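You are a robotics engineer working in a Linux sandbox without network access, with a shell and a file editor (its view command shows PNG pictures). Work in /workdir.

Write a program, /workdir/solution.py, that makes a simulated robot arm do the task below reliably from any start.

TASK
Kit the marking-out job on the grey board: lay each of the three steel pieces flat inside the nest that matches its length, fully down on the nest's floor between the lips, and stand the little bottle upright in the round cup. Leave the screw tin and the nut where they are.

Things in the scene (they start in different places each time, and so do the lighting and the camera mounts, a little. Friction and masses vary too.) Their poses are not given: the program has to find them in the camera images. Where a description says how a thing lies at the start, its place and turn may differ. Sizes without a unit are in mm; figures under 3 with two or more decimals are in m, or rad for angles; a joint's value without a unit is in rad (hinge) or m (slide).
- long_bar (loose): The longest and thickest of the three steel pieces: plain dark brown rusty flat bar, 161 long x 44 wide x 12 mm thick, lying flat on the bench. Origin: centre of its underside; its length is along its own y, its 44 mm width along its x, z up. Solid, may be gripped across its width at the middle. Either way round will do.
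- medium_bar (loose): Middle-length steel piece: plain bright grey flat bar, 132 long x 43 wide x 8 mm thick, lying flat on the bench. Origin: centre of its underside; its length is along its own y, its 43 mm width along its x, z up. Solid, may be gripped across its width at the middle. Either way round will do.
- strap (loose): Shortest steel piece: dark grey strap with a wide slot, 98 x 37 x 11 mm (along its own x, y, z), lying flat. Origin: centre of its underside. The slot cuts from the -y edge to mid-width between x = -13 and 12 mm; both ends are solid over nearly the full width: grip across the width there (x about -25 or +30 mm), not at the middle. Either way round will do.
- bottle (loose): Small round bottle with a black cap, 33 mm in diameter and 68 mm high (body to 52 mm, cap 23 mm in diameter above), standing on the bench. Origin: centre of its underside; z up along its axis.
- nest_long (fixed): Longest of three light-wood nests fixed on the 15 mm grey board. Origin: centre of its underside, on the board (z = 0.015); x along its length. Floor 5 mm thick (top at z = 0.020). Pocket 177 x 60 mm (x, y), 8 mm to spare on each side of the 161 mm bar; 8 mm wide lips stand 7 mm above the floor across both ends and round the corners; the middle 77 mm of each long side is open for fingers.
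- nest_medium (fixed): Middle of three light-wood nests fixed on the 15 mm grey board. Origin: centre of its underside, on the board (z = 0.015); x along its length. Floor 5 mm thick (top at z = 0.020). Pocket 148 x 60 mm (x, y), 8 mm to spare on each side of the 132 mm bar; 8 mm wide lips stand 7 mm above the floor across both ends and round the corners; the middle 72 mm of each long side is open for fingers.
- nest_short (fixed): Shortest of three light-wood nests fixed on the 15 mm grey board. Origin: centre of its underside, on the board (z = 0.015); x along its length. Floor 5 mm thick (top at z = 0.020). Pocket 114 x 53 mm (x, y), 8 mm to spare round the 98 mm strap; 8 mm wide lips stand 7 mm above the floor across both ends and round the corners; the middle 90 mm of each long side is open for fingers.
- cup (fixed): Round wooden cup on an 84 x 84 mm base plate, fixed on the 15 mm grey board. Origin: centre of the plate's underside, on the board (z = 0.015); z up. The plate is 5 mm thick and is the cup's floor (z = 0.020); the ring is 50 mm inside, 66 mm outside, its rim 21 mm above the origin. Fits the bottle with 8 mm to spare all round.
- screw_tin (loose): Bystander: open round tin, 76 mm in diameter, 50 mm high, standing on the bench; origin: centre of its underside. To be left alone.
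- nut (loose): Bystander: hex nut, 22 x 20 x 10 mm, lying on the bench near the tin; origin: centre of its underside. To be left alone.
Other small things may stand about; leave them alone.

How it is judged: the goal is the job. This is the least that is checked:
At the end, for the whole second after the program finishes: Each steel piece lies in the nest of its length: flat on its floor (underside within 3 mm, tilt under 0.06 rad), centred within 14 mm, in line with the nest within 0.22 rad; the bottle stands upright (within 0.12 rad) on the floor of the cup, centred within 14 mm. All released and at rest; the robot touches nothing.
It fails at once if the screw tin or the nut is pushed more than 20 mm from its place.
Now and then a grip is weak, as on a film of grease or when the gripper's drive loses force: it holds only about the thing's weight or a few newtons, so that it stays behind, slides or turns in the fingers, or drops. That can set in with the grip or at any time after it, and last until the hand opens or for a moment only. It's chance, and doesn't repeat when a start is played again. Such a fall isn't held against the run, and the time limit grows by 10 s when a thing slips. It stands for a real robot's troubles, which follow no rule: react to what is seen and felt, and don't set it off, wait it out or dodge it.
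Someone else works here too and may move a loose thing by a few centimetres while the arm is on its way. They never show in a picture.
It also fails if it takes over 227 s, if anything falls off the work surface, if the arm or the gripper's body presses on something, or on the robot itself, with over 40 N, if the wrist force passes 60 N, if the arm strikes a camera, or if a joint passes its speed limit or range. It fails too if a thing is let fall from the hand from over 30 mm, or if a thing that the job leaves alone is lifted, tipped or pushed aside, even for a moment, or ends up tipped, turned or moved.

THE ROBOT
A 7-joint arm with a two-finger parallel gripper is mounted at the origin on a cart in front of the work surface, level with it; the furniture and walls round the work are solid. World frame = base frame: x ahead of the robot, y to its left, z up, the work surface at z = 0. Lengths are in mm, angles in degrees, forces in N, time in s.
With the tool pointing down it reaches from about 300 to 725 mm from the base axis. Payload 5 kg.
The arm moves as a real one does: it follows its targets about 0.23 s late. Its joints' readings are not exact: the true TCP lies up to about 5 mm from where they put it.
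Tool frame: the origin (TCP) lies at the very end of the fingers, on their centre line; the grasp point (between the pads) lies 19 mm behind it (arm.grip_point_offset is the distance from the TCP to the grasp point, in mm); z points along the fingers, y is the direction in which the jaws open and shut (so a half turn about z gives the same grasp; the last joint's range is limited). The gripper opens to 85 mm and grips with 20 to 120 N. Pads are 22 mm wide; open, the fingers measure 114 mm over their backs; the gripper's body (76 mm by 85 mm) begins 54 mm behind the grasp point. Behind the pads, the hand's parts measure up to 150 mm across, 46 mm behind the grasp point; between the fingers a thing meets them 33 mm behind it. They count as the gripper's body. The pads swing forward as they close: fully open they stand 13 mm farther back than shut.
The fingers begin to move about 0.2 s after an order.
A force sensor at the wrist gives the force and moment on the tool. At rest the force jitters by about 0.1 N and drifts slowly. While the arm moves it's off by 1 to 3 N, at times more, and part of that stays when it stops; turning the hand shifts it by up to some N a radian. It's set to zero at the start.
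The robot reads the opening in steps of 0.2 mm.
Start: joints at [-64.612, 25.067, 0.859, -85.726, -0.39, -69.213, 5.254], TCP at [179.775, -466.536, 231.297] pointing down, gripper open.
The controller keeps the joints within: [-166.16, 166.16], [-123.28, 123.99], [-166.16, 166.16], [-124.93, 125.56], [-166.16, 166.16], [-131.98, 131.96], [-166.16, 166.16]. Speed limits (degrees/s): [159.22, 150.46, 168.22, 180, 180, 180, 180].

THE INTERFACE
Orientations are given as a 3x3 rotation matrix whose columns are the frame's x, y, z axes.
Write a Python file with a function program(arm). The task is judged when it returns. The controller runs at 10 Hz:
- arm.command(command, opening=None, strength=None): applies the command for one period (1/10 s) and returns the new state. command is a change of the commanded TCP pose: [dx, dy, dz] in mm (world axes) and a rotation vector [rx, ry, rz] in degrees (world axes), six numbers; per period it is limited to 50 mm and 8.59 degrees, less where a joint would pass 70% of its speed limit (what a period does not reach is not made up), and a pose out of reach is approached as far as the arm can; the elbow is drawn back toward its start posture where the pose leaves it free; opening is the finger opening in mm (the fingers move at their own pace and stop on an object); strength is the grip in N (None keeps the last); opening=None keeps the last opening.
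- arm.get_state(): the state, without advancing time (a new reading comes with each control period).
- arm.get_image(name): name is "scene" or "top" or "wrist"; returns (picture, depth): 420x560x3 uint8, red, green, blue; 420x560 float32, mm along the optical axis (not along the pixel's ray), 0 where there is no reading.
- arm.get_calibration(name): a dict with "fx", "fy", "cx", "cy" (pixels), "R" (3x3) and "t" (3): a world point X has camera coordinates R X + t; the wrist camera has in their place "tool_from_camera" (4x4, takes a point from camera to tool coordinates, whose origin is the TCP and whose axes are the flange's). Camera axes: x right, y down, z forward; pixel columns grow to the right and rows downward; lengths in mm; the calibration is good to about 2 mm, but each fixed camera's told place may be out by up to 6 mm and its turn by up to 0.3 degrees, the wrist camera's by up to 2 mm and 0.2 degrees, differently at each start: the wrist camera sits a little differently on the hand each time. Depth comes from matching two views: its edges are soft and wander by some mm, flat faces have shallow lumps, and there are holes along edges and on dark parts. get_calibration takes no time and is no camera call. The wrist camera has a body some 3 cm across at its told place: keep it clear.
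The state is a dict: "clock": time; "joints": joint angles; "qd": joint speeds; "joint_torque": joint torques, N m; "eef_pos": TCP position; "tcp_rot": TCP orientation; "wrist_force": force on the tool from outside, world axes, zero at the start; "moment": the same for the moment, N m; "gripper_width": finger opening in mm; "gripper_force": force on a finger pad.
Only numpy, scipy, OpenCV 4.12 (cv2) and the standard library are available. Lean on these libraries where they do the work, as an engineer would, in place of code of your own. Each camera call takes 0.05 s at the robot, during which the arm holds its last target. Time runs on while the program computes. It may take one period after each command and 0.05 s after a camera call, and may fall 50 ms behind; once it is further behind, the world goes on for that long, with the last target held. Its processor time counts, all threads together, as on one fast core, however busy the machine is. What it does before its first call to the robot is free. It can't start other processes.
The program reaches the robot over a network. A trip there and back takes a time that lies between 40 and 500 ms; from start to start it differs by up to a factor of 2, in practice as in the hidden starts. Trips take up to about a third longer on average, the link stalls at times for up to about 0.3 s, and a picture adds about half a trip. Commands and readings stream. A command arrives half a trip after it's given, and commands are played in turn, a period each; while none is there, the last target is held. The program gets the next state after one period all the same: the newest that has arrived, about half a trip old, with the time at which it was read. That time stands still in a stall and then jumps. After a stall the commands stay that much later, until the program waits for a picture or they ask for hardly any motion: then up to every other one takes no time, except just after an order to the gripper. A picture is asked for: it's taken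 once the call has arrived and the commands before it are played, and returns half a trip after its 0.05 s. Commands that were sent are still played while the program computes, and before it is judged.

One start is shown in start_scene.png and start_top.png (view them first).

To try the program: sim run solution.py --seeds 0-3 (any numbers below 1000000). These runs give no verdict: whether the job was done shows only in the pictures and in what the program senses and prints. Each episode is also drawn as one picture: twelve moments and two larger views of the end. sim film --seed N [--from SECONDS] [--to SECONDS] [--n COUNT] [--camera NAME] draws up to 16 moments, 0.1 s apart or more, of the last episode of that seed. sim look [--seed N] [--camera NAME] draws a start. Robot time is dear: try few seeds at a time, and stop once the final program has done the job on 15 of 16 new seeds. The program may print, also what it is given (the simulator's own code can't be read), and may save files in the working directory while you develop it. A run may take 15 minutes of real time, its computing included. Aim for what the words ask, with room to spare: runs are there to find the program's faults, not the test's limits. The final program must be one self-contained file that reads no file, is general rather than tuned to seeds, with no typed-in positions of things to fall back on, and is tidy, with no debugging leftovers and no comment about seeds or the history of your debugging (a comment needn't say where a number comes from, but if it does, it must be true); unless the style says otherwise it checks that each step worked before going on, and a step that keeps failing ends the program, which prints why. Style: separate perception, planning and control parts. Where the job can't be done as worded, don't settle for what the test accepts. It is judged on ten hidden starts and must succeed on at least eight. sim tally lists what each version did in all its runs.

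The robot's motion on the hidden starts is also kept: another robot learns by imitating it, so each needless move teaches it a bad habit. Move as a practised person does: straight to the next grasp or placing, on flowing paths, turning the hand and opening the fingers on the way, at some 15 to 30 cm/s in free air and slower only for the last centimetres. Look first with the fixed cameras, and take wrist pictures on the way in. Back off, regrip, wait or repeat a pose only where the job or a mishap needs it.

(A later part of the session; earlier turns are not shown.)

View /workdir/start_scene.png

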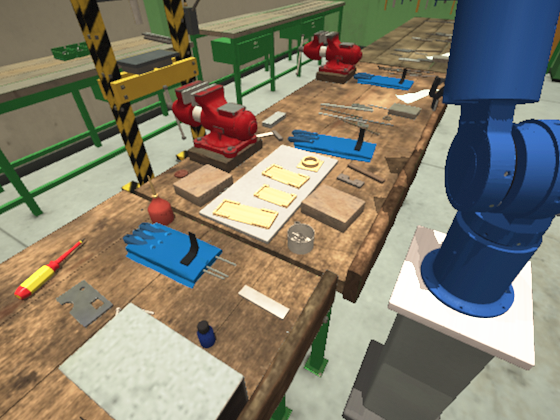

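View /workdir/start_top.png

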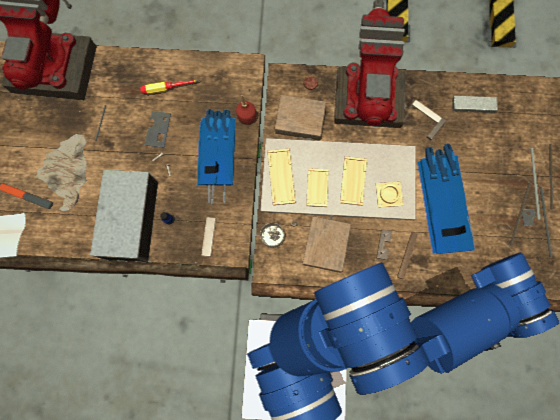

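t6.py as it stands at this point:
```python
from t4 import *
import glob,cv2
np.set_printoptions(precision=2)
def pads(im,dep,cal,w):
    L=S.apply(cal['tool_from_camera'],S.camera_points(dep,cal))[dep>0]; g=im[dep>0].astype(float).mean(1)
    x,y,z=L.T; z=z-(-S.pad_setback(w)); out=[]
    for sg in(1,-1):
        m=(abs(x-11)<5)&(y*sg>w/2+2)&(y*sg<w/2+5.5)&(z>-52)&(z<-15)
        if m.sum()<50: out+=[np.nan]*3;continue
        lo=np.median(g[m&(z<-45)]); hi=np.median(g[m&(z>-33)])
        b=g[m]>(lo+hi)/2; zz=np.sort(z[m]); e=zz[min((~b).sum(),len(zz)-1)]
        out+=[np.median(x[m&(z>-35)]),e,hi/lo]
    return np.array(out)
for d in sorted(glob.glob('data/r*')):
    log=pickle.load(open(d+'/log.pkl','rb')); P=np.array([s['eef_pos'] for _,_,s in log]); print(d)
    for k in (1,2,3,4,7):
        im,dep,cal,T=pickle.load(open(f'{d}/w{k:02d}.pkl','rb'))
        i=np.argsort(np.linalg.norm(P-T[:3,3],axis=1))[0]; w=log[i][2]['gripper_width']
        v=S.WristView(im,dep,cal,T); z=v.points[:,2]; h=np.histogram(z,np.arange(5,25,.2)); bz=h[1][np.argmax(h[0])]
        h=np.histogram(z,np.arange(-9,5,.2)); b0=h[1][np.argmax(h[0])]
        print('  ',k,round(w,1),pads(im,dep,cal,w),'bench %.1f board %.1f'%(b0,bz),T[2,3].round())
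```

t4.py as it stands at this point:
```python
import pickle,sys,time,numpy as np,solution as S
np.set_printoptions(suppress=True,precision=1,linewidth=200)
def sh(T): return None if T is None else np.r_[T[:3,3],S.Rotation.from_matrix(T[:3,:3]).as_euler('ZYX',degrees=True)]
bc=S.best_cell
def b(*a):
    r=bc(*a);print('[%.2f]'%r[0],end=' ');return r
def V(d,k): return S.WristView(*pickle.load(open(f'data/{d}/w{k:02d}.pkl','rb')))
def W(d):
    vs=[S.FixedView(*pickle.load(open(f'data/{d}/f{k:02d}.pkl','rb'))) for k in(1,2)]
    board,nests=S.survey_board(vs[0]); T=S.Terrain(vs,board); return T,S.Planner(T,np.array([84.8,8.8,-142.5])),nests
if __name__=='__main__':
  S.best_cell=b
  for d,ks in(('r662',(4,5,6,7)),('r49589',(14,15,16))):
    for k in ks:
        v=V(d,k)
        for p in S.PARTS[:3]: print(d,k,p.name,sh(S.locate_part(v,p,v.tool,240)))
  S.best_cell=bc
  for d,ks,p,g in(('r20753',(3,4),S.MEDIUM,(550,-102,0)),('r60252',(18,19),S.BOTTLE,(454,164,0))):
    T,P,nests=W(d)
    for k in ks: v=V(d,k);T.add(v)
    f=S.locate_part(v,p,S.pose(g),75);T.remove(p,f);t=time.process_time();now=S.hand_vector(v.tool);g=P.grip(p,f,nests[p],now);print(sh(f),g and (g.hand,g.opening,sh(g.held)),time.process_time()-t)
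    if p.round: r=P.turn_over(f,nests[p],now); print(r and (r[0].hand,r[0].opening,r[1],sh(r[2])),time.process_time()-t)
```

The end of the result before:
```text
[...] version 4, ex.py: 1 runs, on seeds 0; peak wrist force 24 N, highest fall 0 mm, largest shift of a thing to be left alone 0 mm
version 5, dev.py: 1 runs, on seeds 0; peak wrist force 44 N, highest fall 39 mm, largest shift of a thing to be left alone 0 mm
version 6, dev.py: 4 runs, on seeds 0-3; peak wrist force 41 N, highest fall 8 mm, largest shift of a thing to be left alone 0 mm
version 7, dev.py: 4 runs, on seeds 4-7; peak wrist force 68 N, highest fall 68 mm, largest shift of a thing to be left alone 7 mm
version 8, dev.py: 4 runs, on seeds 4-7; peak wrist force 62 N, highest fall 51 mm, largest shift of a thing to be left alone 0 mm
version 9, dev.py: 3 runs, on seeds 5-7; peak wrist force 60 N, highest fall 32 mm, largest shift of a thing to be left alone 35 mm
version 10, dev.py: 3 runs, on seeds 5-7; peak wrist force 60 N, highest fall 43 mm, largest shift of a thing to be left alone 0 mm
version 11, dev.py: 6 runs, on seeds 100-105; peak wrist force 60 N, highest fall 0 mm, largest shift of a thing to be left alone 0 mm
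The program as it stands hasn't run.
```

```bash
cd /workdir && python t6.py; cat > t8.py <<'E'
from t4 import *
import cv2
rows=[]
for d in ('r79343','r49473','r70693','r662'):
    im,dep,cal,T=pickle.load(open(f'data/{d}/w01.pkl','rb'))
    L=S.apply(cal['tool_from_camera'],S.camera_points(dep,cal)); x,y,z=np.moveaxis(L,-1,0)
    m=(dep>0)&(abs(x-11)<6)&(z<5)&(z>-60)
    c=np.zeros((420,880,3),'u1');c[:]=(80,0,0)
    for p,k in zip(L[m],im[m]): cv2.circle(c,(int(440-p[1]*6),int(390+p[2]*6)),2,[int(a) for a in k[::-1]],-1)
    rows.append(np.hstack([cv2.resize(im[230:370,110:430,::-1],None,fx=3,fy=3),c]))
cv2.imwrite('pics/a.png',np.vstack(rows))
E
python t8.py
```

View /workdir/pics/a.png

```text
data/r20753
   1 53.9 [ 11.87 -40.21   3.09  11.92 -38.08   3.14] bench -1.0 board 7.0 93.0
   2 28.9 [ 11.82 -39.05   3.84  11.63 -37.86   3.9 ] bench -1.8 board 12.6 80.0
   3 44.1 [ 11.98 -39.84   3.9   11.91 -38.76   4.06] bench -9.0 board 12.6 21.0
   4 59.0 [ 11.96 -39.21   3.08  11.67 -37.83   3.18] bench -3.6 board 7.8 94.0
   7 59.0 [ 11.71 -38.89   3.42  11.75 -37.98   3.62] bench -1.0 board 14.2 112.0
data/r27517
   1 59.0 [ 12.37 -40.75   2.58  12.28 -40.37   2.61] bench -0.6 board 10.2 94.0
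   2 33.2 [ 12.39 -39.78   3.02  12.26 -39.7    3.03] bench -1.4 board 13.2 81.0
   3 49.0 [ 12.34 -39.87   3.05  12.08 -38.99   3.06] bench -1.4 board 13.4 22.0
   4 42.4 [ 12.05 -40.64   2.88  12.12 -40.72   2.88] bench -0.6 board 14.4 95.0
   7 53.9 [ 12.33 -39.37   2.59  12.2  -39.74   2.62] bench -0.8 board 7.0 95.0
data/r32042
   1 42.4 [ 11.79 -37.93   2.92  11.63 -39.95   2.96] bench -0.6 board 11.4 94.0
   2 19.1 [ 11.89 -37.71   3.74  11.33 -39.23   3.53] bench -1.6 board 13.8 82.0
   3 32.6 [ 11.54 -37.72   3.6   11.72 -39.53   3.58] bench -2.0 board 13.4 24.0
   4 59.0 [ 11.77 -38.37   3.02  11.41 -39.53   3.06] bench -0.6 board 6.6 94.0
   7 45.9 [ 11.77 -37.96   2.82  11.43 -40.04   2.88] bench -0.8 board 7.2 93.0
data/r41009
   1 42.4 [ 11.09 -38.74   3.28  11.08 -36.86   3.05] bench -1.0 board 10.6 95.0
   2 19.1 [ 10.92 -38.5    3.31  11.34 -36.75   3.48] bench -2.4 board 13.0 82.0
   3 32.6 [ 10.97 -39.63   3.47  11.15 -37.35   3.78] bench -2.0 board 12.8 23.0
   4 53.9 [ 10.97 -39.8    2.93  11.   -37.     3.05] bench -1.6 board 6.6 94.0
   7 59.0 [ 11.01 -39.05   2.82  11.13 -36.89   3.02] bench -1.0 board 10.0 95.0
data/r46556
   1 42.4 [ 11.02 -38.52   3.16  10.65 -39.07   3.14] bench -2.6 board 24.2 95.0
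   2 19.1 [ 11.15 -40.25   3.58  10.95 -39.66   3.68] bench -3.8 board 10.8 82.0
   3 32.6 [ 10.87 -39.32   3.82  10.72 -38.65   3.81] bench -3.6 board 11.8 20.0
   4 53.9 [ 10.86 -39.76   3.1   10.82 -38.29   3.28] bench -1.4 board 6.8 93.0
   7 59.0 [ 10.94 -39.95   3.05  10.7  -38.36   3.08] bench -3.8 board 7.6 94.0
data/r48632
   1 53.9 [ 10.87 -39.61   3.22  10.54 -38.3    2.84] bench -2.4 board 5.6 93.0
   2 53.9 [ 10.63 -38.77   3.53  10.65 -38.3    2.83] bench -2.0 board 6.4 91.0
   3 53.9 [ 10.83 -39.2    3.5   10.55 -39.21   2.83] bench -1.8 board 6.2 91.0
   4 29.1 [ 10.64 -39.51   3.69  10.74 -39.16   3.7 ] bench -2.8 board 12.2 80.0
   7 85.1 [ 10.55 -39.5    3.16  10.46 -38.13   3.21] bench -0.4 board 14.0 200.0
data/r49300
   1 53.9 [ 10.69 -39.52   3.15  10.82 -40.15   3.14] bench -0.2 board 7.6 94.0
   2 28.9 [ 10.76 -39.93   3.91  10.88 -38.51   3.73] bench -3.2 board 12.6 81.0
   3 44.1 [ 10.54 -39.43   3.84  10.68 -39.82   3.75] bench -3.2 board 12.6 23.0
   4 42.4 [ 10.76 -39.23   2.98  10.65 -39.2    3.01] bench -0.4 board 11.2 95.0
   7 59.0 [ 10.57 -40.15   3.01  10.52 -38.75   3.01] bench -1.6 board 9.8 95.0
data/r49473
   1 59.0 [ 11.37 -38.24   2.82  11.24 -40.15   2.84] bench 0.2 board 12.0 94.0
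   2 33.8 [ 11.08 -38.78   3.18  10.87 -39.57   3.23] bench -0.6 board 14.0 81.0
   3 49.0 [ 11.24 -38.41   3.17  11.09 -40.57   3.18] bench -1.2 board 13.8 24.0
   4 42.4 [ 11.24 -38.21   2.74  11.05 -40.37   2.75] bench 0.6 board 13.0 95.0
   7 53.9 [ 11.15 -38.17   3.02  11.26 -40.38   3.01] bench -0.0 board 14.8 94.0
data/r49589
   1 53.9 [ 13.34 -37.91   3.15  13.18 -37.55   3.2 ] bench -2.8 board 5.2 93.0
   2 29.1 [ 12.94 -37.66   3.9   13.14 -39.01   3.8 ] bench -2.2 board 11.2 80.0
   3 44.1 [ 13.39 -38.29   3.88  12.91 -38.1    4.02] bench -9.0 board 11.4 20.0
   4 42.4 [ 13.48 -37.5    3.06  12.84 -38.49   3.02] bench -2.6 board 9.8 95.0
   7 59.0 [ 13.01 -36.6    2.93  13.1  -38.79   3.01] bench -3.0 board 7.8 95.0
data/r60252
   1 53.9 [ 12.08 -37.16   2.95  12.19 -38.55   3.06] bench -3.6 board 5.0 93.0
   2 29.1 [ 11.89 -37.64   2.76  11.82 -36.98   3.5 ] bench -3.8 board 10.0 80.0
   3 44.1 [ 11.96 -37.02   2.97  11.66 -37.95   3.56] bench -9.0 board 10.2 20.0
   4 59.0 [ 11.88 -37.08   2.84  12.11 -37.02   3.  ] bench -3.6 board 7.2 93.0
   7 33.6 [ 11.92 -36.5    3.03  11.68 -37.8    3.39] bench -3.6 board 11.2 110.0
data/r662
   1 53.9 [ 12.27 -39.32   4.25  12.02 -40.97   3.98] bench 0.4 board 8.4 93.0
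   2 28.7 [ 12.16 -39.57   5.77  11.86 -40.63   5.78] bench 0.8 board 14.6 80.0
   3 44.1 [ 12.19 -39.39   5.82  11.82 -41.52   4.9 ] bench -9.0 board 14.4 23.0
   4 59.0 [ 12.3  -39.63   4.06  12.26 -40.92   3.71] bench 1.0 board 11.8 94.0
   7 59.0 [ 12.44 -40.05   4.82  12.19 -39.57   4.98] bench 1.2 board 15.8 113.0
data/r6844
   1 53.9 [ 11.16 -39.99   2.84  11.17 -38.48   2.73] bench -0.8 board 7.2 93.0
   2 28.7 [ 11.36 -39.35   3.16  11.18 -39.59   3.14] bench -1.6 board 12.8 100.0
   3 44.1 [ 11.24 -39.33   3.03  11.01 -38.59   3.55] bench -1.6 board 13.0 22.0
   4 59.0 [ 11.12 -40.55   2.45  11.32 -38.63   2.78] bench -1.0 board 10.0 94.0
   7 42.4 [ 11.33 -39.97   2.66  10.96 -38.33   2.31] bench -0.8 board 10.4 116.0
data/r70693
   1 53.9 [ 12.23 -36.8    3.69  11.81 -35.31   2.95] bench -4.4 board 7.4 93.0
   2 29.1 [ 12.19 -35.75   4.76  11.8  -36.21   4.26] bench -5.0 board 9.4 80.0
   3 44.1 [ 11.95 -36.66   4.61  12.01 -36.01   4.45] bench -9.0 board 9.8 18.0
   4 42.4 [ 12.02 -36.19   3.53  11.84 -36.56   3.18] bench -4.4 board 7.8 95.0
   7 59.0 [ 12.4  -36.67   3.43  11.92 -35.76   2.84] bench -5.6 board 5.2 94.0
data/r79343
   1 53.9 [ 12.08 -32.35   2.13  11.66 -38.75   2.99] bench -2.0 board 6.2 93.0
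   2 28.9 [ 11.88 -32.45   3.31  11.51 -39.42   3.51] bench -3.2 board 12.2 80.0
   3 44.1 [ 12.01 -33.07   3.65  11.68 -37.86   3.71] bench -3.0 board 12.0 20.0
   4 42.4 [ 11.83 -31.71   2.16  11.96 -37.79   2.9 ] bench -2.2 board 9.4 95.0
   7 59.0 [ 12.04 -32.18   2.44  11.67 -38.2    2.9 ] bench -1.8 board 9.4 94.0
```

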